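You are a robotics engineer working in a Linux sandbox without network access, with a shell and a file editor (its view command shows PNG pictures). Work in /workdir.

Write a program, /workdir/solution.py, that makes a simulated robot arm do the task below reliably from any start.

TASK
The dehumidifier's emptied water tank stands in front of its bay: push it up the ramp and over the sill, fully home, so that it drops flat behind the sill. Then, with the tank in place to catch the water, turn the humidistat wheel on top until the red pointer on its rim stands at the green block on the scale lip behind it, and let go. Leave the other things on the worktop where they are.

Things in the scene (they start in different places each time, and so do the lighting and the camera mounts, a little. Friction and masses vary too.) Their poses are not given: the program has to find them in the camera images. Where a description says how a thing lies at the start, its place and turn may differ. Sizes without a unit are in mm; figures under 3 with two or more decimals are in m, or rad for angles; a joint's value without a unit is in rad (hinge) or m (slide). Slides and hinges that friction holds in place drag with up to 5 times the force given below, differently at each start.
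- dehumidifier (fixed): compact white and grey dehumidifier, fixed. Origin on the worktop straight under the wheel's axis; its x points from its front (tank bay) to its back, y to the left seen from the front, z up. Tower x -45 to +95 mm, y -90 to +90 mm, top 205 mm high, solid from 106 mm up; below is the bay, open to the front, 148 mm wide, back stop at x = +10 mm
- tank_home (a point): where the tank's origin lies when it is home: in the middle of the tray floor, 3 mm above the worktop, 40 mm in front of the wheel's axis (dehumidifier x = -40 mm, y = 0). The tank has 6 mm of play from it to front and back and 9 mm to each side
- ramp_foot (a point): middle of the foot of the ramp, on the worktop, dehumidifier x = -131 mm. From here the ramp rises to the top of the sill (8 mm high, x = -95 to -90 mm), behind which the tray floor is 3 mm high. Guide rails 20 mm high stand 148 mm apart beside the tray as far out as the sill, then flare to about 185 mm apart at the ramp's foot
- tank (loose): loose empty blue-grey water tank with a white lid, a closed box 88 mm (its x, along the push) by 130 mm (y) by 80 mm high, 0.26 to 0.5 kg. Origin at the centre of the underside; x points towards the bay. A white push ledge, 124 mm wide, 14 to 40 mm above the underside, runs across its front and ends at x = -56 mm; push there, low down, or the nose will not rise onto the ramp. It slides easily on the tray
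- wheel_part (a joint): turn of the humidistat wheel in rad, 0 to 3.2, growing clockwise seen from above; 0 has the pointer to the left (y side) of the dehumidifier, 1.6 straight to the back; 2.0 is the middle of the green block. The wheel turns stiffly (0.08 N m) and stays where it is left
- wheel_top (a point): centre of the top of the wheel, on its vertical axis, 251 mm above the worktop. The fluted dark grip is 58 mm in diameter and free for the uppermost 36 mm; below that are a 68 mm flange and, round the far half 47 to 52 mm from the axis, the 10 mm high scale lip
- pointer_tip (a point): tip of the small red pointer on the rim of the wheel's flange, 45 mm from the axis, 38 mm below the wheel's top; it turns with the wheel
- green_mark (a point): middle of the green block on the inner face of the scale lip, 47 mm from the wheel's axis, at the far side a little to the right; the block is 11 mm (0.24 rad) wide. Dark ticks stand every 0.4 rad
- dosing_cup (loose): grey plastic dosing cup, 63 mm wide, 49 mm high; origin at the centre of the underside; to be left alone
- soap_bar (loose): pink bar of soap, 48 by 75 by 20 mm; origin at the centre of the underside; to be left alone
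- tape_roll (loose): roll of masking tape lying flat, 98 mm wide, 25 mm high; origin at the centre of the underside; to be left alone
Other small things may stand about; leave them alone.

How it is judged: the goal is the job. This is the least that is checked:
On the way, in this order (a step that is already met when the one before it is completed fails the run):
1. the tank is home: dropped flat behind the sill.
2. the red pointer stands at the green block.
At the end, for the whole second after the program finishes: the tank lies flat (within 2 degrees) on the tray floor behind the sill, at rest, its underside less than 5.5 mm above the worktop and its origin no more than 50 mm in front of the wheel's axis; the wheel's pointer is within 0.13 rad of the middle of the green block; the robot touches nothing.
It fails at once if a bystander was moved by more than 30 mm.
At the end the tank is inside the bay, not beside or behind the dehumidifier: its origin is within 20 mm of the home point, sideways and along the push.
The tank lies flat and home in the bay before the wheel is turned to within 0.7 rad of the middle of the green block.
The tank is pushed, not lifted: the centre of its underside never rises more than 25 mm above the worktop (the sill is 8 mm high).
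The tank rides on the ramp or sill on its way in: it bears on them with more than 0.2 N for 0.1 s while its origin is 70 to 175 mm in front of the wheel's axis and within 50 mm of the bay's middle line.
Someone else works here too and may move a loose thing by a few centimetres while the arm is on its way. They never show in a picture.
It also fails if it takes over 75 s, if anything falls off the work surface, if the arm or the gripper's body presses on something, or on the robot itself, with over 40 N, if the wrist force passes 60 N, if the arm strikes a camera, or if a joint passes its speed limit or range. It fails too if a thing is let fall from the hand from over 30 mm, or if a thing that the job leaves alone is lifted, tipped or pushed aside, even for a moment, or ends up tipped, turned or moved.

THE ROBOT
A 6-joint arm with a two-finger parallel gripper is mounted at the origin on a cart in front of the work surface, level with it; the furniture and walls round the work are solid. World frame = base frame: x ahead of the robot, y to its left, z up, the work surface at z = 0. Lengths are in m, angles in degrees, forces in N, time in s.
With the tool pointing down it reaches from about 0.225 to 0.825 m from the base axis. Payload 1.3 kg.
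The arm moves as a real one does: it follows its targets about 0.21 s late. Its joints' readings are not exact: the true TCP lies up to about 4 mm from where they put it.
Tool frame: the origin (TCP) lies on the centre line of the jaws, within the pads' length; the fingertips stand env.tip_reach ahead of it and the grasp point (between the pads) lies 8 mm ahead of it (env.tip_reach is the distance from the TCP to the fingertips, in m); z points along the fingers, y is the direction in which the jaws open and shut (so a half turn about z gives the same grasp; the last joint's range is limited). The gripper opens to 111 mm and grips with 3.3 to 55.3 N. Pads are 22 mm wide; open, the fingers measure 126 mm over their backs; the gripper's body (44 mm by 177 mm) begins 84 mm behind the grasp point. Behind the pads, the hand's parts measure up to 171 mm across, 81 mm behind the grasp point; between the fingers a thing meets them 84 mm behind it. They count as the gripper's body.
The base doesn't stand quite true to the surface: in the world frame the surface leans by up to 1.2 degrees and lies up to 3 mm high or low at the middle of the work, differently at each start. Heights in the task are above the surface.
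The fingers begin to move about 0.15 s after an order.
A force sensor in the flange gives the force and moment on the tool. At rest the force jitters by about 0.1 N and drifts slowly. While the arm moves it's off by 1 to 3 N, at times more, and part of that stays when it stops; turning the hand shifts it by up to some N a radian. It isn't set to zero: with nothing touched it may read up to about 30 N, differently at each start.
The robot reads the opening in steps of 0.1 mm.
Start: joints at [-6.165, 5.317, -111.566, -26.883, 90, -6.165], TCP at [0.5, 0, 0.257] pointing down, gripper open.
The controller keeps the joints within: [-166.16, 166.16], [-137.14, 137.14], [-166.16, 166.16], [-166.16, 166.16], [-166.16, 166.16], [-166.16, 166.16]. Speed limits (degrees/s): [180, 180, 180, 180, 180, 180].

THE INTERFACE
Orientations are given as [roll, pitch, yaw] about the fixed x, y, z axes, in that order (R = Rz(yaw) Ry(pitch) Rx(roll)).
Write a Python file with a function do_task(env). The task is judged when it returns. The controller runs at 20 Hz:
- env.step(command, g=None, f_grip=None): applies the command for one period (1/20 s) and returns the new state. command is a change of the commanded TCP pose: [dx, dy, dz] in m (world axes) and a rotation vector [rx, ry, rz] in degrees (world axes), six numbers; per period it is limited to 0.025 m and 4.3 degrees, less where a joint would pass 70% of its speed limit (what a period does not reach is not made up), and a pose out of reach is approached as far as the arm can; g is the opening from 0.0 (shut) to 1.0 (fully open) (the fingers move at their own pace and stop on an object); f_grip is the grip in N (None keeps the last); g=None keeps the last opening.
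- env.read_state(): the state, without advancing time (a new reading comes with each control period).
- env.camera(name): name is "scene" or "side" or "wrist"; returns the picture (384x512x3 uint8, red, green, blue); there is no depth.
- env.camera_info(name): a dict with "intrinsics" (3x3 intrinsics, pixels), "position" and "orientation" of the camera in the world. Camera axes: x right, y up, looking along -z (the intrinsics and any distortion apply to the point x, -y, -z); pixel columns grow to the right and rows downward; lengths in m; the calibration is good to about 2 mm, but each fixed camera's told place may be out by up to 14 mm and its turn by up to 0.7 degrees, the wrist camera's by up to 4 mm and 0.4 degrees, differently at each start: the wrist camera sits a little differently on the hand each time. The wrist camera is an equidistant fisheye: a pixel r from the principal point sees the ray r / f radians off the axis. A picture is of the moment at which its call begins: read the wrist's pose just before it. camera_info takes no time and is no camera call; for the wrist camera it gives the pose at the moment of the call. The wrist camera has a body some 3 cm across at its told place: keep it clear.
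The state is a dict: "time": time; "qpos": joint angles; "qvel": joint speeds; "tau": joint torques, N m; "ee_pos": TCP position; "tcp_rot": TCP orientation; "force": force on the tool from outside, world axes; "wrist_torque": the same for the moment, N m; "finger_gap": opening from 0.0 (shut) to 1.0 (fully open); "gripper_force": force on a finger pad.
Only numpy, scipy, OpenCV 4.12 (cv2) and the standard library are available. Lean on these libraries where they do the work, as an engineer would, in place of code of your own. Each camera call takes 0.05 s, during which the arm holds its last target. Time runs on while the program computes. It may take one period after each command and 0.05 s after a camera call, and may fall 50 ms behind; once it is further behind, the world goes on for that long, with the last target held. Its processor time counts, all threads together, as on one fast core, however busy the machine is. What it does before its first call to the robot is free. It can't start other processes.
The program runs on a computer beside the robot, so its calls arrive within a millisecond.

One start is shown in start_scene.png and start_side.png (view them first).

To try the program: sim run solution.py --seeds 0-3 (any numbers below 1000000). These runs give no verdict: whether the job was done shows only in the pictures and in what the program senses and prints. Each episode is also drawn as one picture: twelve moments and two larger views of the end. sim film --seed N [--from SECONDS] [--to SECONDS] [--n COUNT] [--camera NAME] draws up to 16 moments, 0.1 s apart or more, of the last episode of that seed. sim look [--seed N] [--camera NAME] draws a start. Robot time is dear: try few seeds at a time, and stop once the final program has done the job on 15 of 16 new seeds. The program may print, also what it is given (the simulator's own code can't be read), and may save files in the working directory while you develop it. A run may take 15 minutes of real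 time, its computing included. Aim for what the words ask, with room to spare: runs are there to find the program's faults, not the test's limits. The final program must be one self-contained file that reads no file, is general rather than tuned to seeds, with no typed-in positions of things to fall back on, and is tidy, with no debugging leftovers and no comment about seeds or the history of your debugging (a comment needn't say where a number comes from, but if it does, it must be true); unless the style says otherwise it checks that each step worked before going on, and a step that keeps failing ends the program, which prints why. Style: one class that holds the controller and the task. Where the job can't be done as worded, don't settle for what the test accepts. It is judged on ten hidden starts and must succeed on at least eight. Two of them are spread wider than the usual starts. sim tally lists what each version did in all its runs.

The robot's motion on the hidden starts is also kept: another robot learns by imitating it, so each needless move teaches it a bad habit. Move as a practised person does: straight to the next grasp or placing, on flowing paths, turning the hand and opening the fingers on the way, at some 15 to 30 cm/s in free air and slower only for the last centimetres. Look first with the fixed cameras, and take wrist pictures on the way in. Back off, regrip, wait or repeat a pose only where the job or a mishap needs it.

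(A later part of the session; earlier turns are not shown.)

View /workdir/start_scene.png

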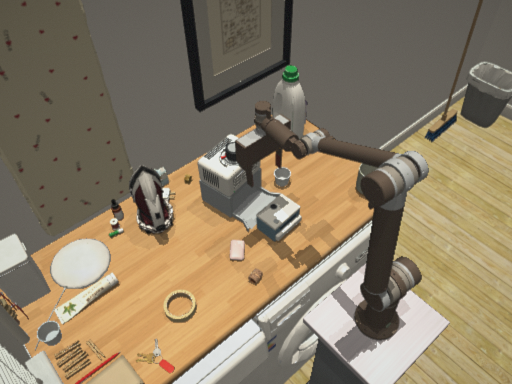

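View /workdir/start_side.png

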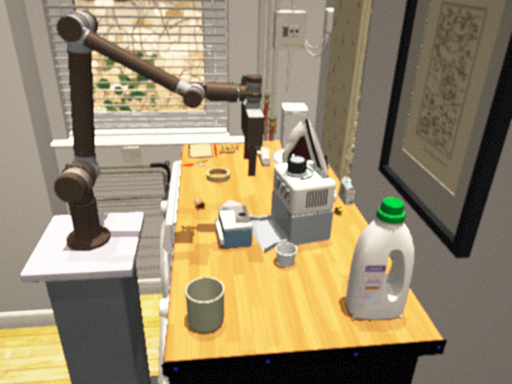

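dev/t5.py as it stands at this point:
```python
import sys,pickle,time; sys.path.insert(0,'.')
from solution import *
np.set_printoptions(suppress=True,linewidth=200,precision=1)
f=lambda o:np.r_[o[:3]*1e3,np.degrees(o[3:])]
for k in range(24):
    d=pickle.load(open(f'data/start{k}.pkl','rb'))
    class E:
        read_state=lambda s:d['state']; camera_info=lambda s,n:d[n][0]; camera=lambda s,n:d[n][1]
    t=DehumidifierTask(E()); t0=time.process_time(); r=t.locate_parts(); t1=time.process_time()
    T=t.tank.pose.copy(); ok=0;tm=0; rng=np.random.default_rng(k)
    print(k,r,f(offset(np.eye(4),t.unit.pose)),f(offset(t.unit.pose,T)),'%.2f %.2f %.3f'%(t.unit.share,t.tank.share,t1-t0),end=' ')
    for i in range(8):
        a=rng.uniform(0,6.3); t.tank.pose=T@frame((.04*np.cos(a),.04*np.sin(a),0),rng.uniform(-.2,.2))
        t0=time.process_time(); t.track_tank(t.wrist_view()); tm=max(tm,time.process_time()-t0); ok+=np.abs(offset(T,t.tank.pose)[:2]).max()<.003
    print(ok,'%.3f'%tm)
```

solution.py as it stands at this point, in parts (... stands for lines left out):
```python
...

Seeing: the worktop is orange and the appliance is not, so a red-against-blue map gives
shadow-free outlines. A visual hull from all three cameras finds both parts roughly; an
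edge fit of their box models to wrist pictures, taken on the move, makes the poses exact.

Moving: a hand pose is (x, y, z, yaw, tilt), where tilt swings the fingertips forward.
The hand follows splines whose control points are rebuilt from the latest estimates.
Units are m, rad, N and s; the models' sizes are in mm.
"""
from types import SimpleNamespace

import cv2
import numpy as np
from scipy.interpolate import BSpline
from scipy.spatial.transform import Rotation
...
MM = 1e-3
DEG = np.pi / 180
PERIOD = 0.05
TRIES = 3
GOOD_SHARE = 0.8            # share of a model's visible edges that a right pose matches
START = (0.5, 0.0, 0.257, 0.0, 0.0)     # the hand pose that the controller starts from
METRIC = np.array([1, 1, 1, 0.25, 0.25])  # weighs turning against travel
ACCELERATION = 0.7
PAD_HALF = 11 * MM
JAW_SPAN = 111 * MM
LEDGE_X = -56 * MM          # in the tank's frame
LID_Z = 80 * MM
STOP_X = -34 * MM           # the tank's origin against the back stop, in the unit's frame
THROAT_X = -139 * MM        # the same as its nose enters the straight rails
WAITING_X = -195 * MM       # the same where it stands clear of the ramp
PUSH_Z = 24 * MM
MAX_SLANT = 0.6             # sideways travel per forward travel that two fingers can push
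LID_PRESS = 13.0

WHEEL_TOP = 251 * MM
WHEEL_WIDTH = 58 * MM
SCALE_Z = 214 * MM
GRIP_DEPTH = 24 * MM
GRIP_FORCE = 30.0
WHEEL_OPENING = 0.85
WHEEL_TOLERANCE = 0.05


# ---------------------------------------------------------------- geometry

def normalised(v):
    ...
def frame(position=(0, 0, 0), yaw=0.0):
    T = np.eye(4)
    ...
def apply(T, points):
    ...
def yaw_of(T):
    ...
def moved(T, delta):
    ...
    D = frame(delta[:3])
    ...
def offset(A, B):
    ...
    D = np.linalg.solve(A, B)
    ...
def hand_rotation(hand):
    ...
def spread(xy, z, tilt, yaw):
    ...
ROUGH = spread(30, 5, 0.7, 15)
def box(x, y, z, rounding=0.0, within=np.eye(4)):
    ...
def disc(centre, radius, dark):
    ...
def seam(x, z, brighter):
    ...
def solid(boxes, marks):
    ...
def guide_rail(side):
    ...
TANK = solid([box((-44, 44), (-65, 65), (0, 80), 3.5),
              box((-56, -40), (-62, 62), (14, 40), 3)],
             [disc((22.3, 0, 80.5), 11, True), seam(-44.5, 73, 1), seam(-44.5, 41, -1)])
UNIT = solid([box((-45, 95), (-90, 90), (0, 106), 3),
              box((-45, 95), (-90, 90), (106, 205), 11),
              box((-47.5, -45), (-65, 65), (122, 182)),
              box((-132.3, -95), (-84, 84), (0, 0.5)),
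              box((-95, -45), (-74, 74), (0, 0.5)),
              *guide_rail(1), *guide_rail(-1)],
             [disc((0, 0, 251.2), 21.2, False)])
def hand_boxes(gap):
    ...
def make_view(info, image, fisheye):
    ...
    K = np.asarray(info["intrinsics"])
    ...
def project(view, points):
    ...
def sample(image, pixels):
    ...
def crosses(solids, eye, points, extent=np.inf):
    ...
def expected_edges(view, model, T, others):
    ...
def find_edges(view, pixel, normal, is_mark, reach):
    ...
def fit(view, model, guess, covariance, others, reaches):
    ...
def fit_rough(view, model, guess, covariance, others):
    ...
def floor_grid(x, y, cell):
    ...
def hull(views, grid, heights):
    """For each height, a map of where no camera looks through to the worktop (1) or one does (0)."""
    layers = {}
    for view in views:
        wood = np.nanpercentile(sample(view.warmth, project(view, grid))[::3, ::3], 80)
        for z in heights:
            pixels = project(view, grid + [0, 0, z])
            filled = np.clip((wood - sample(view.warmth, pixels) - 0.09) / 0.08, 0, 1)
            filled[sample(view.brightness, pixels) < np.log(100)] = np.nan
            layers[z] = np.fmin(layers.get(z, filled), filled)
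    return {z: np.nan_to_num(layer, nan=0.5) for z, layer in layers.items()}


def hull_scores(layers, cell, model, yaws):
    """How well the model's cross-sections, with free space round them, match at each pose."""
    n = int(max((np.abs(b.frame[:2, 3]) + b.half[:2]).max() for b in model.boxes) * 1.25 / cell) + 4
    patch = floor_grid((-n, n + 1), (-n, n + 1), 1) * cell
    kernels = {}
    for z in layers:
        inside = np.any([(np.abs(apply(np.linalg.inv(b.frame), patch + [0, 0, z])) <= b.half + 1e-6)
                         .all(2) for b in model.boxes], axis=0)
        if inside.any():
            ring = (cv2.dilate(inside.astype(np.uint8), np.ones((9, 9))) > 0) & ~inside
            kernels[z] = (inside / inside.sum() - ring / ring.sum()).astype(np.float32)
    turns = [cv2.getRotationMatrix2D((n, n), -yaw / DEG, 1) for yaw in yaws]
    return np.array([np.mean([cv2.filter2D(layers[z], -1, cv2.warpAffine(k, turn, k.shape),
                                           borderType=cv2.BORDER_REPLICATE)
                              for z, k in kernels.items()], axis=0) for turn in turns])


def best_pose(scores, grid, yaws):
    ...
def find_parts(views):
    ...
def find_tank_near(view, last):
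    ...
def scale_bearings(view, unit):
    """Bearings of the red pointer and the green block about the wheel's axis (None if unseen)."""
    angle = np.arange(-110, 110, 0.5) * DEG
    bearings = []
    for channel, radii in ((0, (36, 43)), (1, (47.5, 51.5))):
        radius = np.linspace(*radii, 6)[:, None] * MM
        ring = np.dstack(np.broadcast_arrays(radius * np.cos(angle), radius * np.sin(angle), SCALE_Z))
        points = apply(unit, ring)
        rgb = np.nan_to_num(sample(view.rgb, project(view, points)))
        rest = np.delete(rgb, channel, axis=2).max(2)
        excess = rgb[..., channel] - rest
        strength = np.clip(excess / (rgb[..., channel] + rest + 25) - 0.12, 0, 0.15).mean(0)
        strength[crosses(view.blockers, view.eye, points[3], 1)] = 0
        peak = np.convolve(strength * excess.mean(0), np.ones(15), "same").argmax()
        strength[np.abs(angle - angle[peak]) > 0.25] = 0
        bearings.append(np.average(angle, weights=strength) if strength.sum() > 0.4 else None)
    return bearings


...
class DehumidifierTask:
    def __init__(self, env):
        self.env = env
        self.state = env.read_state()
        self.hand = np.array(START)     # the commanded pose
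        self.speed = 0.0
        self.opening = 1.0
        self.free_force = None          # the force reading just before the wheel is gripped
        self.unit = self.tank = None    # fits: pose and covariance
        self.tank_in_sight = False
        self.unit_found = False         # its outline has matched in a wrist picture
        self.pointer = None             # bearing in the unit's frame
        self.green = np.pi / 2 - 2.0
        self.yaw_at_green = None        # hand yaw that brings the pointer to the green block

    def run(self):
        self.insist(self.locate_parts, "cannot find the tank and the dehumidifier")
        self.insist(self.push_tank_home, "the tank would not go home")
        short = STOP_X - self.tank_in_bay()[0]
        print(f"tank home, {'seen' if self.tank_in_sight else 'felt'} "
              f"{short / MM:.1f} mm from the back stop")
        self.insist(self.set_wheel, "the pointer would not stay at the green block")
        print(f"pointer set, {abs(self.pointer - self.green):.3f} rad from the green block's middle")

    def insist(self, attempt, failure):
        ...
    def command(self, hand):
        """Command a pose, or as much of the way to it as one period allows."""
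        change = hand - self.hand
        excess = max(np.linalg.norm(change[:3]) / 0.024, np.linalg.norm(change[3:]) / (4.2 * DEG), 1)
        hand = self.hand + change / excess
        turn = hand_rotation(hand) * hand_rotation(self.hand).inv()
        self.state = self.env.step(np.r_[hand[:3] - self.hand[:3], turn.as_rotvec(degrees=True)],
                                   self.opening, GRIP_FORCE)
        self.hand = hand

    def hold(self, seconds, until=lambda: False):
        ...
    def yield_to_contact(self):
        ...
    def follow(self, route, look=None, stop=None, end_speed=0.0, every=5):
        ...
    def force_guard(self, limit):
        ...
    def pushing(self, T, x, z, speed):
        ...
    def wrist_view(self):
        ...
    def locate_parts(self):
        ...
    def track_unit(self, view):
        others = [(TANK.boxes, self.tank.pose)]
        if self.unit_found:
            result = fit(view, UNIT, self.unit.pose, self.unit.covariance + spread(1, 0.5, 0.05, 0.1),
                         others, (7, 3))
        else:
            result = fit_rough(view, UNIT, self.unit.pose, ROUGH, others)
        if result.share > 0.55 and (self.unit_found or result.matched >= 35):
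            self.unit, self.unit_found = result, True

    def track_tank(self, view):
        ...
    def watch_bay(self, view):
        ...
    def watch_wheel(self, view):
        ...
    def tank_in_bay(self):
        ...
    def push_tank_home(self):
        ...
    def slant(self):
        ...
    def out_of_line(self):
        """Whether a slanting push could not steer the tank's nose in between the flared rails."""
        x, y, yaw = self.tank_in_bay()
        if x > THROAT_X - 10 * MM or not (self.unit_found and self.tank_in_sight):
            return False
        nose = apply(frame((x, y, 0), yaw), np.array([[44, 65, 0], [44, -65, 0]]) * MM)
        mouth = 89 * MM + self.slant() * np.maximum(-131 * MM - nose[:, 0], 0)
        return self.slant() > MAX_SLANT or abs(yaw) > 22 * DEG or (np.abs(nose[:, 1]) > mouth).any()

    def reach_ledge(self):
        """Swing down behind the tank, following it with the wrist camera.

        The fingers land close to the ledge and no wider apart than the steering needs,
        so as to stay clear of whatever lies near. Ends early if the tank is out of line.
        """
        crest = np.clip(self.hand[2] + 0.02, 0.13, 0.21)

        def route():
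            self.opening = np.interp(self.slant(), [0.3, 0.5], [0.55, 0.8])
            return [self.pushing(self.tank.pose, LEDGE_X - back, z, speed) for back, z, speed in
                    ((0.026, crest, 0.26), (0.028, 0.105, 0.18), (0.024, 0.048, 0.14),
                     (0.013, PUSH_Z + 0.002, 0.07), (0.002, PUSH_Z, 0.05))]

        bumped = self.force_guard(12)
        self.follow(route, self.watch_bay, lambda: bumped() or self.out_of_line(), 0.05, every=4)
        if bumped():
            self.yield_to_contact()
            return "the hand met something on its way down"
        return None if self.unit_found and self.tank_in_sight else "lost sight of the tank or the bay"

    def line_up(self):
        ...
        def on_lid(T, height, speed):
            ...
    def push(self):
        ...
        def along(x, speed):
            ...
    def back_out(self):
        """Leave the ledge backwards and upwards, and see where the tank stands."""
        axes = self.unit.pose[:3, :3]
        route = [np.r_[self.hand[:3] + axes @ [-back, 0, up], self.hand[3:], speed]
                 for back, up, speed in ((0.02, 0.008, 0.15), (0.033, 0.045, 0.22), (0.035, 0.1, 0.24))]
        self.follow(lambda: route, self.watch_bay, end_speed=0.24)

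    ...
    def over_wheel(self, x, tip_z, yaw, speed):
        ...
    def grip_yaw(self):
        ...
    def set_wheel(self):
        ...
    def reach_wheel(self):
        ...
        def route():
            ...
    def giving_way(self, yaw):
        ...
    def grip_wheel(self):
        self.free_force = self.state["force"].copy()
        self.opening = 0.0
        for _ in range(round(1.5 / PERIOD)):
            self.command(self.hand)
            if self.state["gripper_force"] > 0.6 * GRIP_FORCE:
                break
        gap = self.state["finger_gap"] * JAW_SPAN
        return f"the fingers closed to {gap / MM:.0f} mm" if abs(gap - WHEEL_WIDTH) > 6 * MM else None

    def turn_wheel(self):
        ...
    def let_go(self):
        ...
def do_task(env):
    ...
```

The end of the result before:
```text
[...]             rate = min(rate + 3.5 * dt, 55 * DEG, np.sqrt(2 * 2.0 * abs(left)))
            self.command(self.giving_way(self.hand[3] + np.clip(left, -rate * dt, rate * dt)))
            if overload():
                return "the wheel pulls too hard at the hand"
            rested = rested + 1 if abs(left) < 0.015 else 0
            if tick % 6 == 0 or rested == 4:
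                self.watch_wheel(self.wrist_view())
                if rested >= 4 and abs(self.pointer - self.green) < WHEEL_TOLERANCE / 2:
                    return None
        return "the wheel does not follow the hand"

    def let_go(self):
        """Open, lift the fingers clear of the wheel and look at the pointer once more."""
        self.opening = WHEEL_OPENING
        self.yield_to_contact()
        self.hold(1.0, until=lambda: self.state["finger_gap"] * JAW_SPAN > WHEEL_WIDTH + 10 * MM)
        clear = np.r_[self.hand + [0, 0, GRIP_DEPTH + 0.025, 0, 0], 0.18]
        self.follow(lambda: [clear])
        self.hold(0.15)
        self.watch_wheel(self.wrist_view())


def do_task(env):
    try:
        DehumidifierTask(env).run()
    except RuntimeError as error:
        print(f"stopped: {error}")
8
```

```bash
cd /workdir; python3 - <<'E'
s=open('solution.py').read()
def rep(a,b):
    global s
    assert s.count(a)==1,a
    s=s.replace(a,b)
rep("self.green = np.pi / 2 - 2.0","self.green = GREEN_BEARING")
rep("SCALE_Z = 214 * MM\n","SCALE_Z = 214 * MM\nGREEN_BEARING = 1.6 - 2.0   # anticlockwise from straight back\n")
rep('''"""For each height, a map of where no camera looks through to the worktop (1) or one does (0)."""''','''"""For each height, a map that is 0 where some camera looks through to the worktop, else 1."""''')
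rep('''    n = int(max((np.abs(b.frame[:2, 3]) + b.half[:2]).max() for b in model.boxes) * 1.25 / cell) + 4
''','''    extent = max((np.abs(b.frame[:2, 3]) + b.half[:2]).max() for b in model.boxes)
    n = int(1.25 * extent / cell) + 4
''')
rep('''        inside = np.any([(np.abs(apply(np.linalg.inv(b.frame), patch + [0, 0, z])) <= b.half + 1e-6)
                         .all(2) for b in model.boxes], axis=0)
''','''        inside = np.zeros(patch.shape[:2], bool)
        for b in model.boxes:
            local = apply(np.linalg.inv(b.frame), patch + [0, 0, z])
            inside |= (np.abs(local) <= b.half + 1e-6).all(2)
''')
rep('''        ring = np.dstack(np.broadcast_arrays(radius * np.cos(angle), radius * np.sin(angle), SCALE_Z))
        points = apply(unit, ring)
''','''        x, y = radius * np.cos(angle), radius * np.sin(angle)
        points = apply(unit, np.dstack([x, y, np.full_like(x, SCALE_Z)]))
''')
rep('''        excess = max(np.linalg.norm(change[:3]) / 0.024, np.linalg.norm(change[3:]) / (4.2 * DEG), 1)
        hand = self.hand + change / excess
''','''        shift, swing = np.linalg.norm(change[:3]), np.linalg.norm(change[3:])
        hand = self.hand + change / max(shift / 0.024, swing / (4.2 * DEG), 1)
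''')
rep('''            result = fit(view, UNIT, self.unit.pose, self.unit.covariance + spread(1, 0.5, 0.05, 0.1),
                         others, (7, 3))
''','''            loose = self.unit.covariance + spread(1, 0.5, 0.05, 0.1)
            result = fit(view, UNIT, self.unit.pose, loose, others, (7, 3))
''')
rep('''        return self.slant() > MAX_SLANT or abs(yaw) > 22 * DEG or (np.abs(nose[:, 1]) > mouth).any()
''','''        return self.slant() > MAX_SLANT or abs(yaw) > MAX_SKEW or any(np.abs(nose[:, 1]) > mouth)
''')
rep("LID_PRESS =","MAX_SKEW = 22 * DEG\nLID_PRESS =")
rep('''        return None if self.unit_found and self.tank_in_sight else "lost sight of the tank or the bay"
''','''        if not (self.unit_found and self.tank_in_sight):
            return "lost sight of the tank or the bay"
        return None
''')
rep('''        route = [np.r_[self.hand[:3] + axes @ [-back, 0, up], self.hand[3:], speed]
                 for back, up, speed in ((0.02, 0.008, 0.15), (0.033, 0.045, 0.22), (0.035, 0.1, 0.24))]
''','''        stages = (0.02, 0.008, 0.15), (0.033, 0.045, 0.22), (0.035, 0.1, 0.24)
        route = [np.r_[self.hand[:3] + axes @ [-back, 0, up], self.hand[3:], speed]
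                 for back, up, speed in stages]
''')
rep('''        return f"the fingers closed to {gap / MM:.0f} mm" if abs(gap - WHEEL_WIDTH) > 6 * MM else None
''','''        if abs(gap - WHEEL_WIDTH) > 6 * MM:
            return f"the fingers closed to {gap / MM:.0f} mm"
        return None
''')
rep('''rad from the green block's middle")''','''rad from the middle of green")''')
rep('''Units are m, rad, N and s; the models' sizes are in mm.''','''
"Unit" means the dehumidifier. Values are in m, rad, N and s; the models' sizes are in mm.''')
open('solution.py','w').write(s)
E
awk 'length>100' solution.py; python3 -m pyflakes solution.py 2>/dev/null; python3 dev/t5.py | head -3; sim run solution.py --seeds 1000-1007
```

```text
0 None [688.5 -25.6   3.6   0.6  -0.1 -12.9] [-190.1   10.9    0.1   -0.6    0.     3.6] 1.00 1.00 0.165 8 0.017
1 None [634.3 -59.7   1.   -0.3   0.3  10.9] [-196.1   -3.5   -3.1    0.4   -0.    -1.4] 0.90 1.00 0.162 8 0.022
2 None [ 642.5 -224.9   -3.4    0.2   -0.5    1.2] [-197.4   -0.9    1.1   -0.2    0.3   -4.7] 0.93 1.00 0.166 7 0.020
seed 1000: ran (12.87 s, 0.12 s of it while the program computed)
  peaks (forces smoothed over 0.04 s; joint_speed as a share of its limit): {'wrist_N': 8.89, 'joint_speed': 0.39}
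  printed:
    tank home, seen 0.1 mm from the back stop
    pointer set, 0.009 rad from the middle of green
seed 1001: ran (13.87 s, 0.12 s of it while the program computed)
  peaks (forces smoothed over 0.04 s; joint_speed as a share of its limit): {'wrist_N': 18.47, 'joint_speed': 0.41}
  printed:
    tank home, seen 0.0 mm from the back stop
    pointer set, 0.014 rad from the middle of green
seed 1002: ran (13.02 s, 0.12 s of it while the program computed)
  peaks (forces smoothed over 0.04 s; joint_speed as a share of its limit): {'wrist_N': 8.84, 'joint_speed': 0.4}
  printed:
    tank home, seen -0.1 mm from the back stop
    pointer set, 0.003 rad from the middle of green
seed 1003: ran (12.52 s, 0.12 s of it while the program computed)
  peaks (forces smoothed over 0.04 s; joint_speed as a share of its limit): {'wrist_N': 8.78, 'joint_speed': 0.39}
  printed:
    tank home, seen 0.3 mm from the back stop
    pointer set, 0.013 rad from the middle of green
seed 1004: ran (13.18 s, 0.13 s of it while the program computed)
  peaks (forces smoothed over 0.04 s; joint_speed as a share of its limit): {'wrist_N': 10.25, 'joint_speed': 0.41}
  printed:
    tank home, seen 0.7 mm from the back stop
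    pointer set, 0.010 rad from the middle of green
seed 1005: ran (12.47 s, 0.12 s of it while the program computed)
  peaks (forces smoothed over 0.04 s; joint_speed as a share of its limit): {'wrist_N': 10.37, 'joint_speed': 0.4}
  printed:
    tank home, seen 1.4 mm from the back stop
    pointer set, 0.004 rad from the middle of green
seed 1006: ran (12.47 s, 0.12 s of it while the program computed)
  peaks (forces smoothed over 0.04 s; joint_speed as a share of its limit): {'wrist_N': 11.2, 'joint_speed': 0.4}
  printed:
    tank home, seen -0.2 mm from the back stop
    pointer set, 0.002 rad from the middle of green
seed 1007: ran (13.02 s, 0.12 s of it while the program computed)
  peaks (forces smoothed over 0.04 s; joint_speed as a share of its limit): {'wrist_N': 8.81, 'joint_speed': 0.4}
  printed:
    tank home, seen -0.1 mm from the back stop
    pointer set, 0.003 rad from the middle of green
seed 1000 drawn, picture: /workdir/pics/film_68_1000.png
seed 1001 drawn, picture: /workdir/pics/film_68_1001.png
seed 1002 drawn, picture: /workdir/pics/film_68_1002.png
seed 1003 drawn, picture: /workdir/pics/film_68_1003.png
seed 1004 drawn, picture: /workdir/pics/film_68_1004.png
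seed 1005 drawn, picture: /workdir/pics/film_68_1005.png
seed 1006 drawn, picture: /workdir/pics/film_68_1006.png
seed 1007 drawn, picture: /workdir/pics/film_68_1007.png
8 run
```

```bash
cd /workdir; sim run solution.py --seeds 1008-1015 | grep -v drawn; python3 -c "
import cv2,glob,numpy as np
o=[];d=[]
for s in range(1000,1016):
  im=cv2.imread(glob.glob(f'pics/film_*_{s}.png')[0])
  o.append(np.hstack([cv2.resize(im[810:970,230:390],(240,240),interpolation=cv2.INTER_CUBIC),cv2.resize(im[840:1040,830:1030],(240,240),interpolation=cv2.INTER_CUBIC)]))
  a,b=[cv2.resize(cv2.cvtColor(x,cv2.COLOR_BGR2GRAY)[60:200,40:240],None,fx=2.4,fy=2.4,interpolation=cv2.INTER_CUBIC) for x in (im[:225,:300],im[450:675,900:])]
  d.append(np.dstack([a,b,b]))
g=lambda o:np.vstack([np.hstack(o[i:i+4]) for i in range(0,16,4)])
cv2.imwrite('m.png',g(o));cv2.imwrite('m2.png',g(d))"
```

View /workdir/m.png

View /workdir/m2.png

```text
seed 1008: ran (13.02 s, 0.12 s of it while the program computed)
  peaks (forces smoothed over 0.04 s; joint_speed as a share of its limit): {'wrist_N': 6.15, 'joint_speed': 0.4}
  printed:
    tank home, seen 0.2 mm from the back stop
    pointer set, 0.008 rad from the middle of green
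seed 1009: ran (13.27 s, 0.12 s of it while the program computed)
  peaks (forces smoothed over 0.04 s; joint_speed as a share of its limit): {'wrist_N': 11.56, 'joint_speed': 0.4}
  printed:
    tank home, seen 0.2 mm from the back stop
    pointer set, 0.013 rad from the middle of green
seed 1010: ran (13.22 s, 0.12 s of it while the program computed)
  peaks (forces smoothed over 0.04 s; joint_speed as a share of its limit): {'wrist_N': 8.58, 'joint_speed': 0.4}
  printed:
    tank home, seen 0.0 mm from the back stop
    pointer set, 0.001 rad from the middle of green
seed 1011: ran (12.67 s, 0.12 s of it while the program computed)
  peaks (forces smoothed over 0.04 s; joint_speed as a share of its limit): {'wrist_N': 6.6, 'joint_speed': 0.4}
  printed:
    tank home, seen -0.1 mm from the back stop
    pointer set, 0.001 rad from the middle of green
seed 1012: ran (12.47 s, 0.12 s of it while the program computed)
  peaks (forces smoothed over 0.04 s; joint_speed as a share of its limit): {'wrist_N': 8.83, 'joint_speed': 0.4}
  printed:
    tank home, seen 0.2 mm from the back stop
    pointer set, 0.000 rad from the middle of green
seed 1013: ran (12.62 s, 0.12 s of it while the program computed)
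  peaks (forces smoothed over 0.04 s; joint_speed as a share of its limit): {'wrist_N': 8.8, 'joint_speed': 0.43}
  printed:
    tank home, seen 0.0 mm from the back stop
    pointer set, 0.003 rad from the middle of green
seed 1014: ran (13.17 s, 0.12 s of it while the program computed)
  peaks (forces smoothed over 0.04 s; joint_speed as a share of its limit): {'wrist_N': 17.32, 'joint_speed': 0.47}
  printed:
    tank home, seen 0.0 mm from the back stop
    pointer set, 0.007 rad from the middle of green
seed 1015: ran (13.12 s, 0.12 s of it while the program computed)
  peaks (forces smoothed over 0.04 s; joint_speed as a share of its limit): {'wrist_N': 8.65, 'joint_speed': 0.39}
  printed:
    tank home, seen -0.6 mm from the back stop
    pointer set, 0.010 rad from the middle of green
8 run
```

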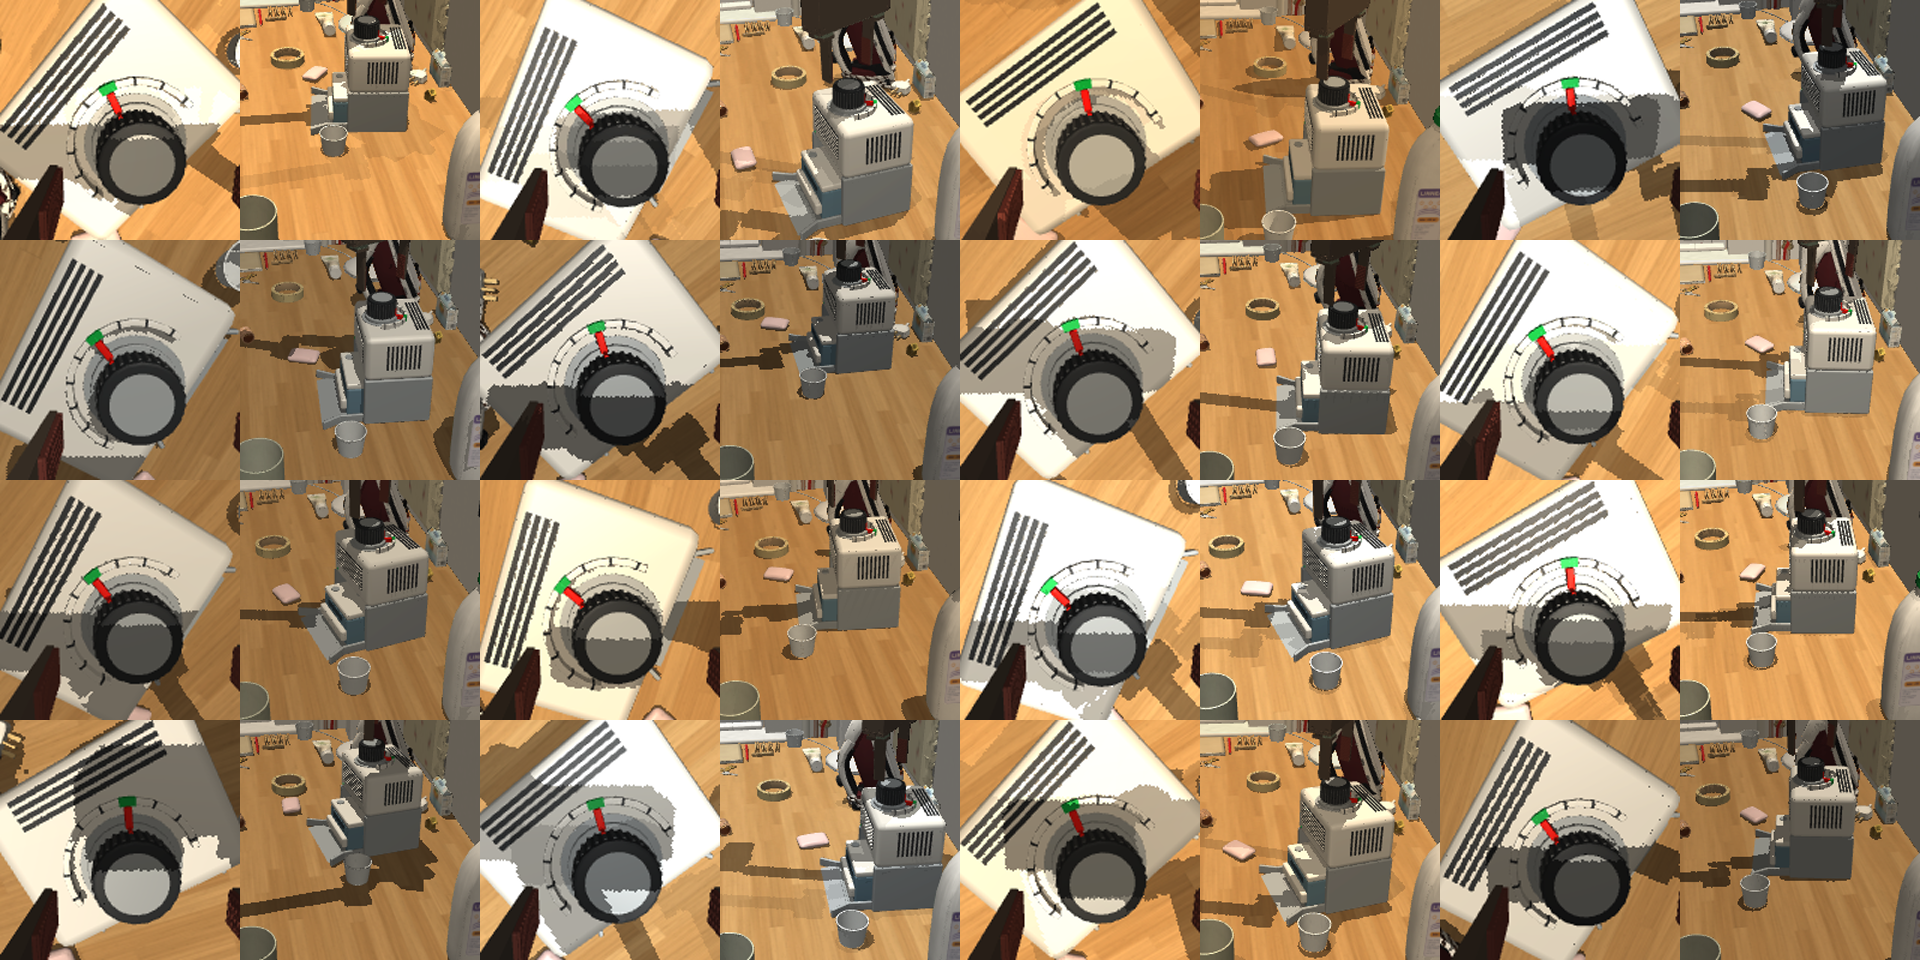

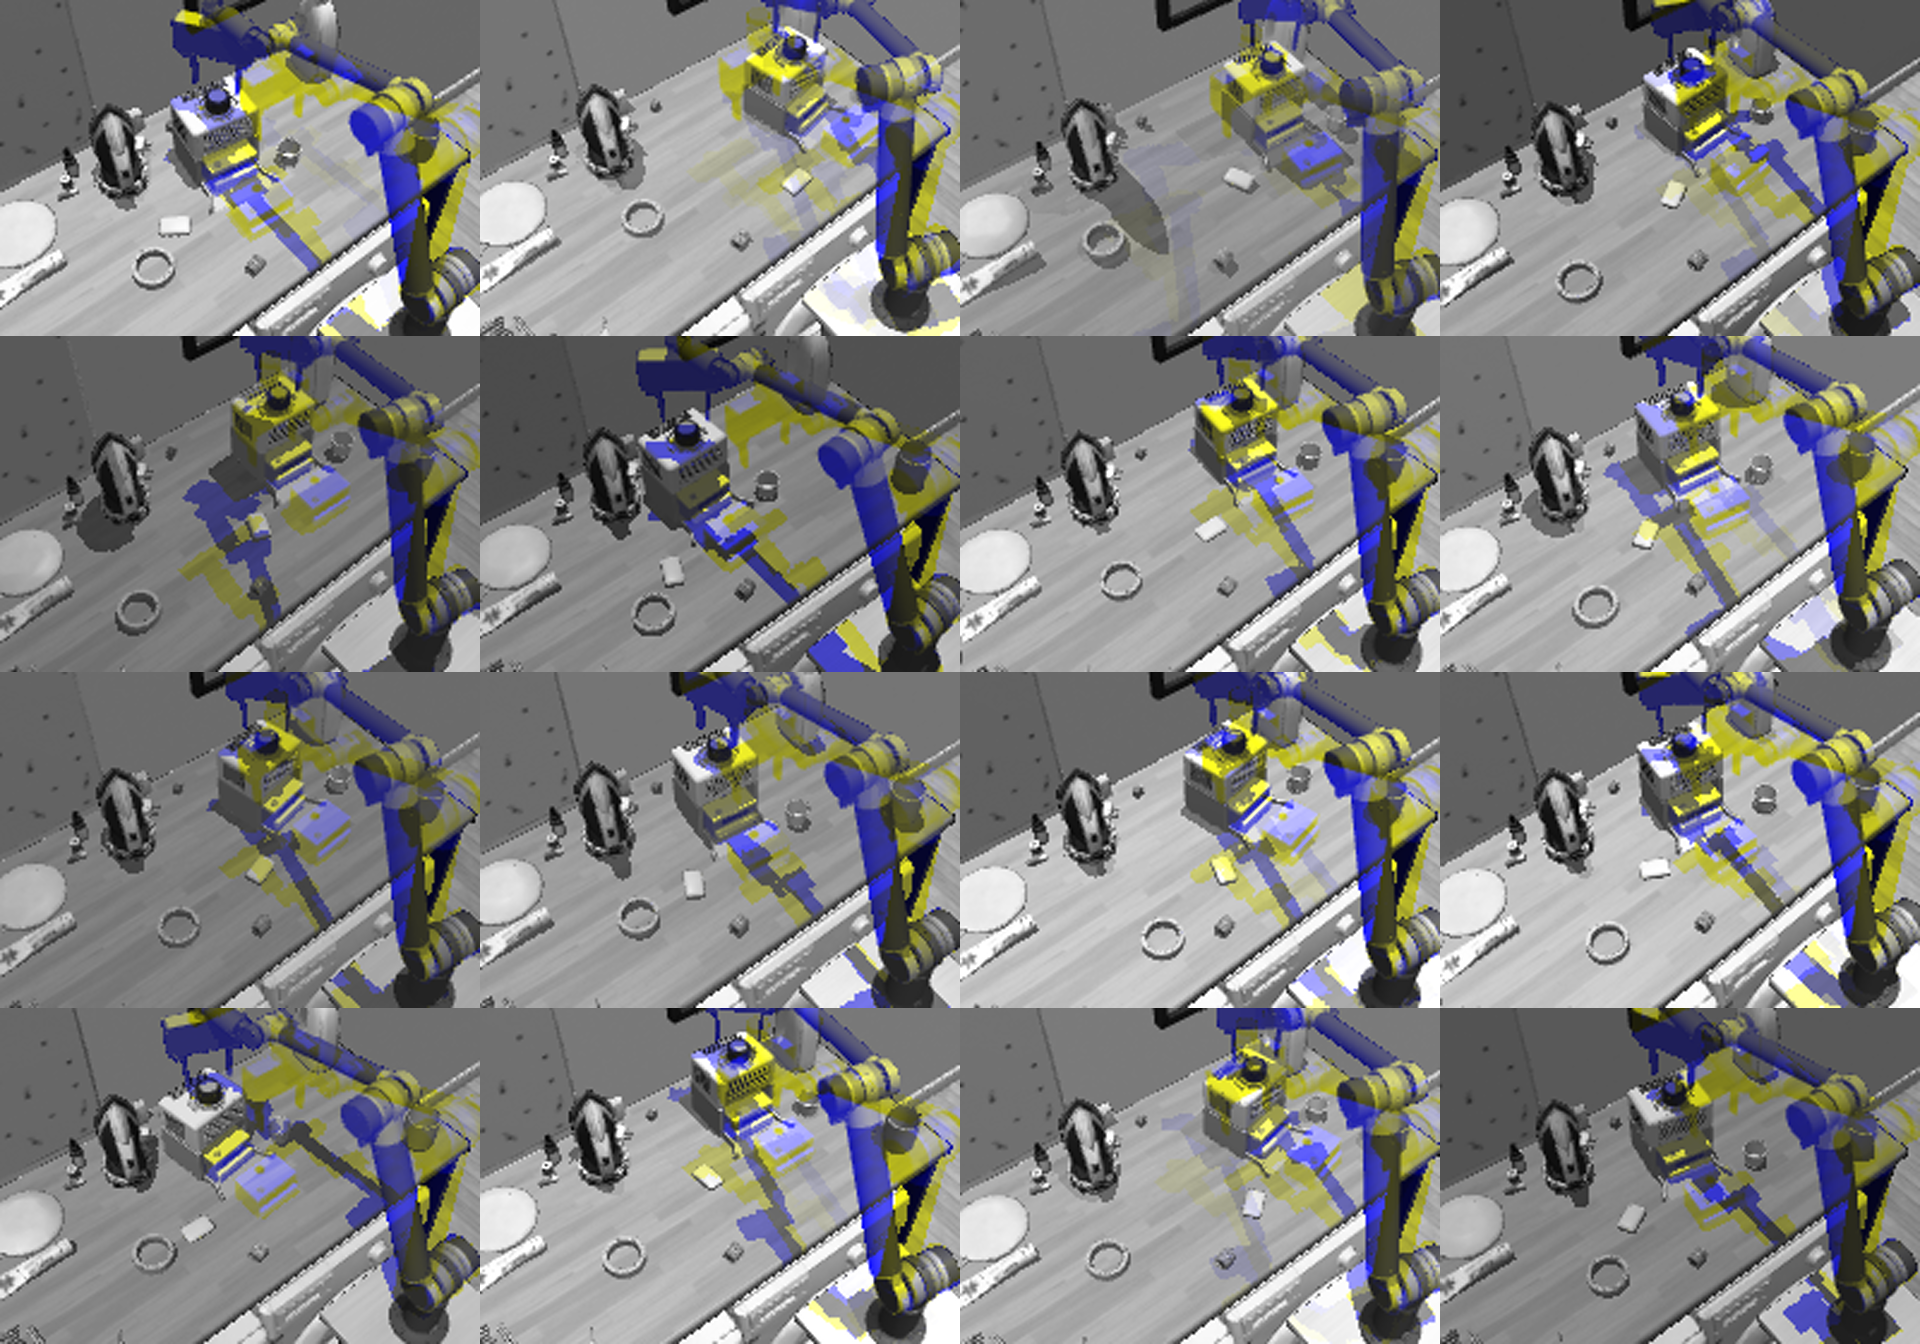

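```bash
cd /workdir; a=$(sim film --seed 1001 --from 1.8 --to 10.5 --n 16 --camera wrist | grep -o '/workdir.*png'); b=$(sim film --seed 1014 --from 1.8 --to 10.5 --n 16 --camera wrist| grep -o '/workdir.*png'); python3 -c "
import cv2,numpy as np
m=np.vstack([cv2.imread('$a'),cv2.imread('$b')]);cv2.imwrite('m.png',m);print(m.shape)"; sim tally | tail -15
```

View /workdir/m.png

```text
(1800, 1200, 3)
version 1, dev/probe0.py: 2 runs, on seeds 0-1; peak wrist force 0 N, highest fall 0 mm, largest shift of a thing to be left alone 0 mm
version 2, dev/probe0.py: 22 runs, on seeds 2-23; peak wrist force 2 N, highest fall 0 mm, largest shift of a thing to be left alone 0 mm
version 3, dev/probe1.py: 1 runs, on seeds 0; peak wrist force 22 N, highest fall 0 mm, largest shift of a thing to be left alone 0 mm
version 4, dev/run.py: 4 runs, on seeds 0-3; peak wrist force 11 N, highest fall 0 mm, largest shift of a thing to be left alone 0 mm
version 5, dev/run.py: 20 runs, on seeds 4-23; peak wrist force 2 N, highest fall 0 mm, largest shift of a thing to be left alone 0 mm
version 6, dev/run.py: 6 runs, on seeds 30-35; peak wrist force 20 N, highest fall 0 mm, largest shift of a thing to be left alone 0 mm
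version 7, dev/run.py: 3 runs, on seeds 35-37; peak wrist force 19 N, highest fall 0 mm, largest shift of a thing to be left alone 0 mm
version 8, dev/run.py: 1 runs, on seeds 0; peak wrist force 22 N, highest fall 0 mm, largest shift of a thing to be left alone 0 mm
version 9, dev/run.py: 1 runs, on seeds 20; peak wrist force 18 N, highest fall 0 mm, largest shift of a thing to be left alone 0 mm
version 10, solution.py as it stands: 16 runs, on seeds 1000-1015; peak wrist force 18 N, highest fall 0 mm, largest shift of a thing to be left alone 0 mm
```

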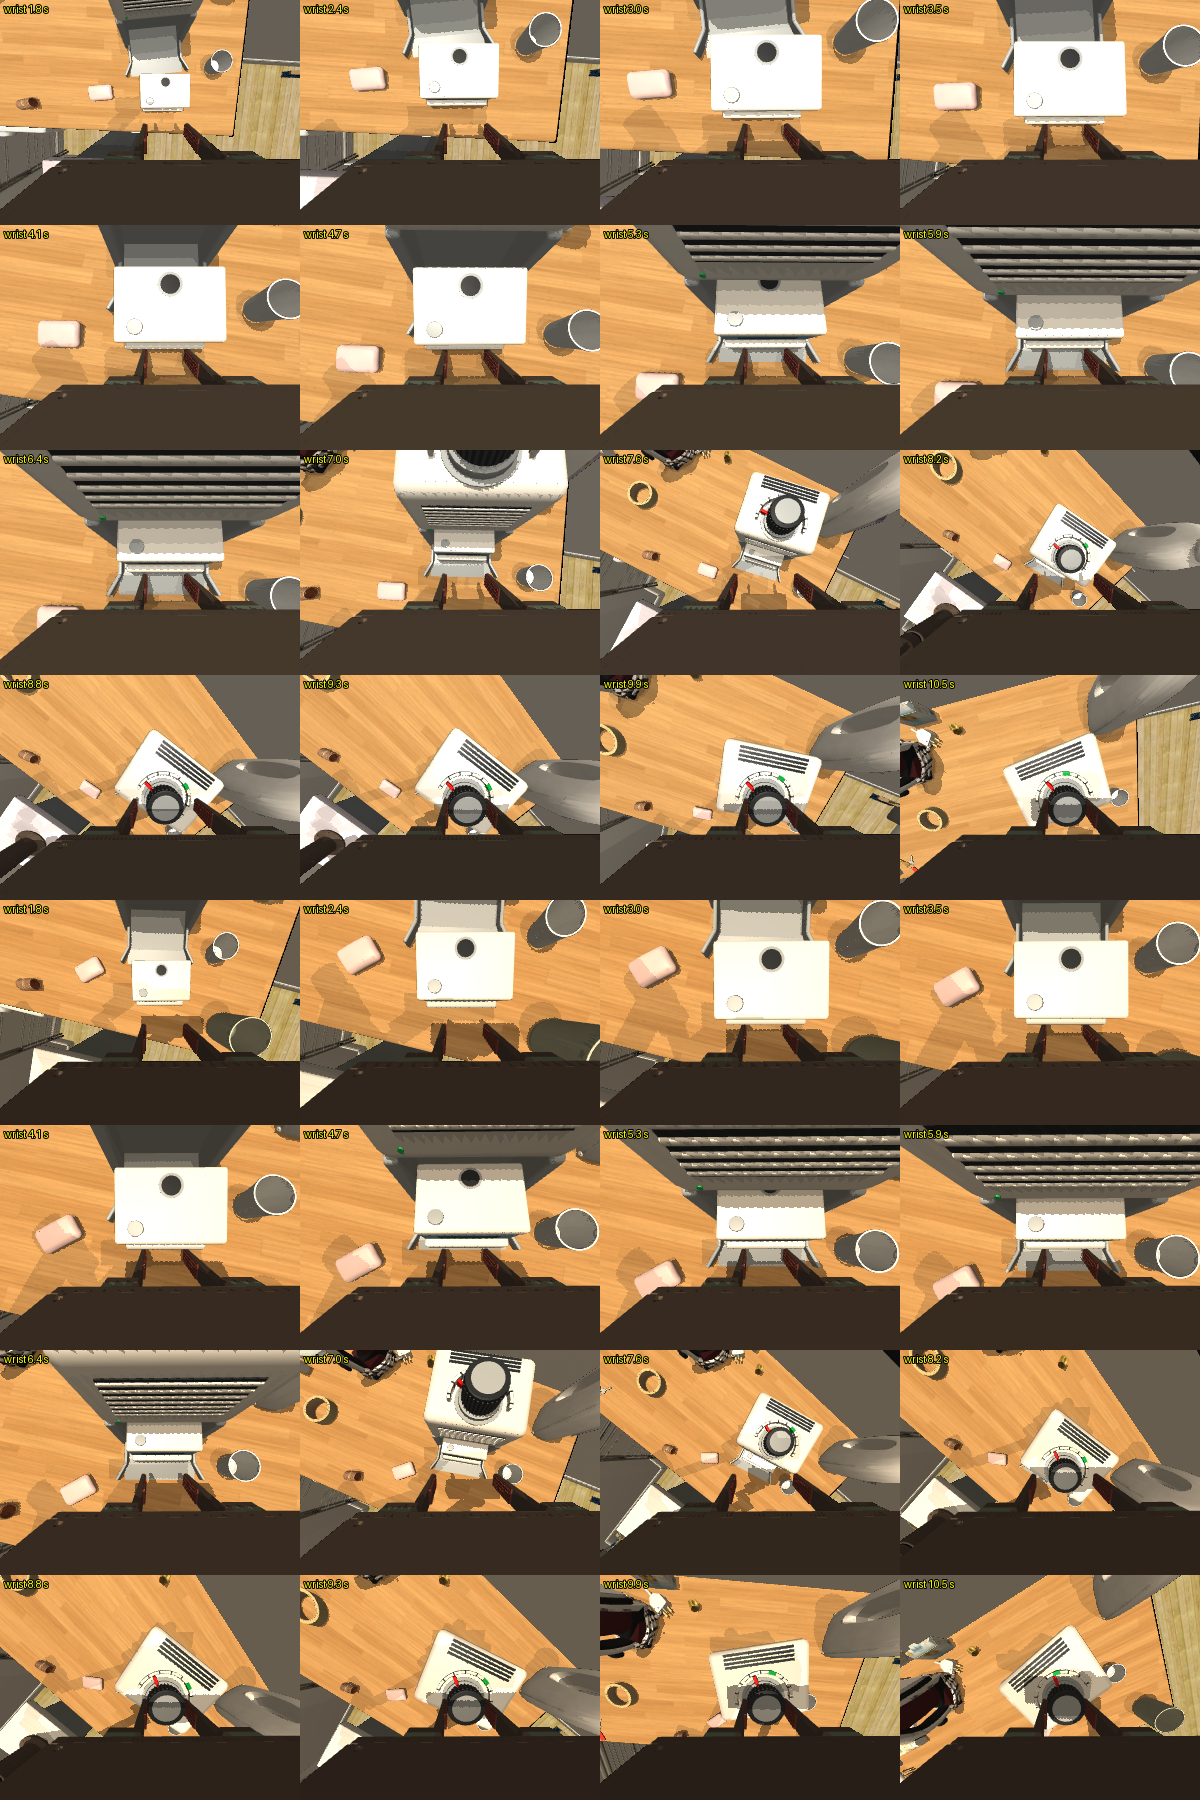

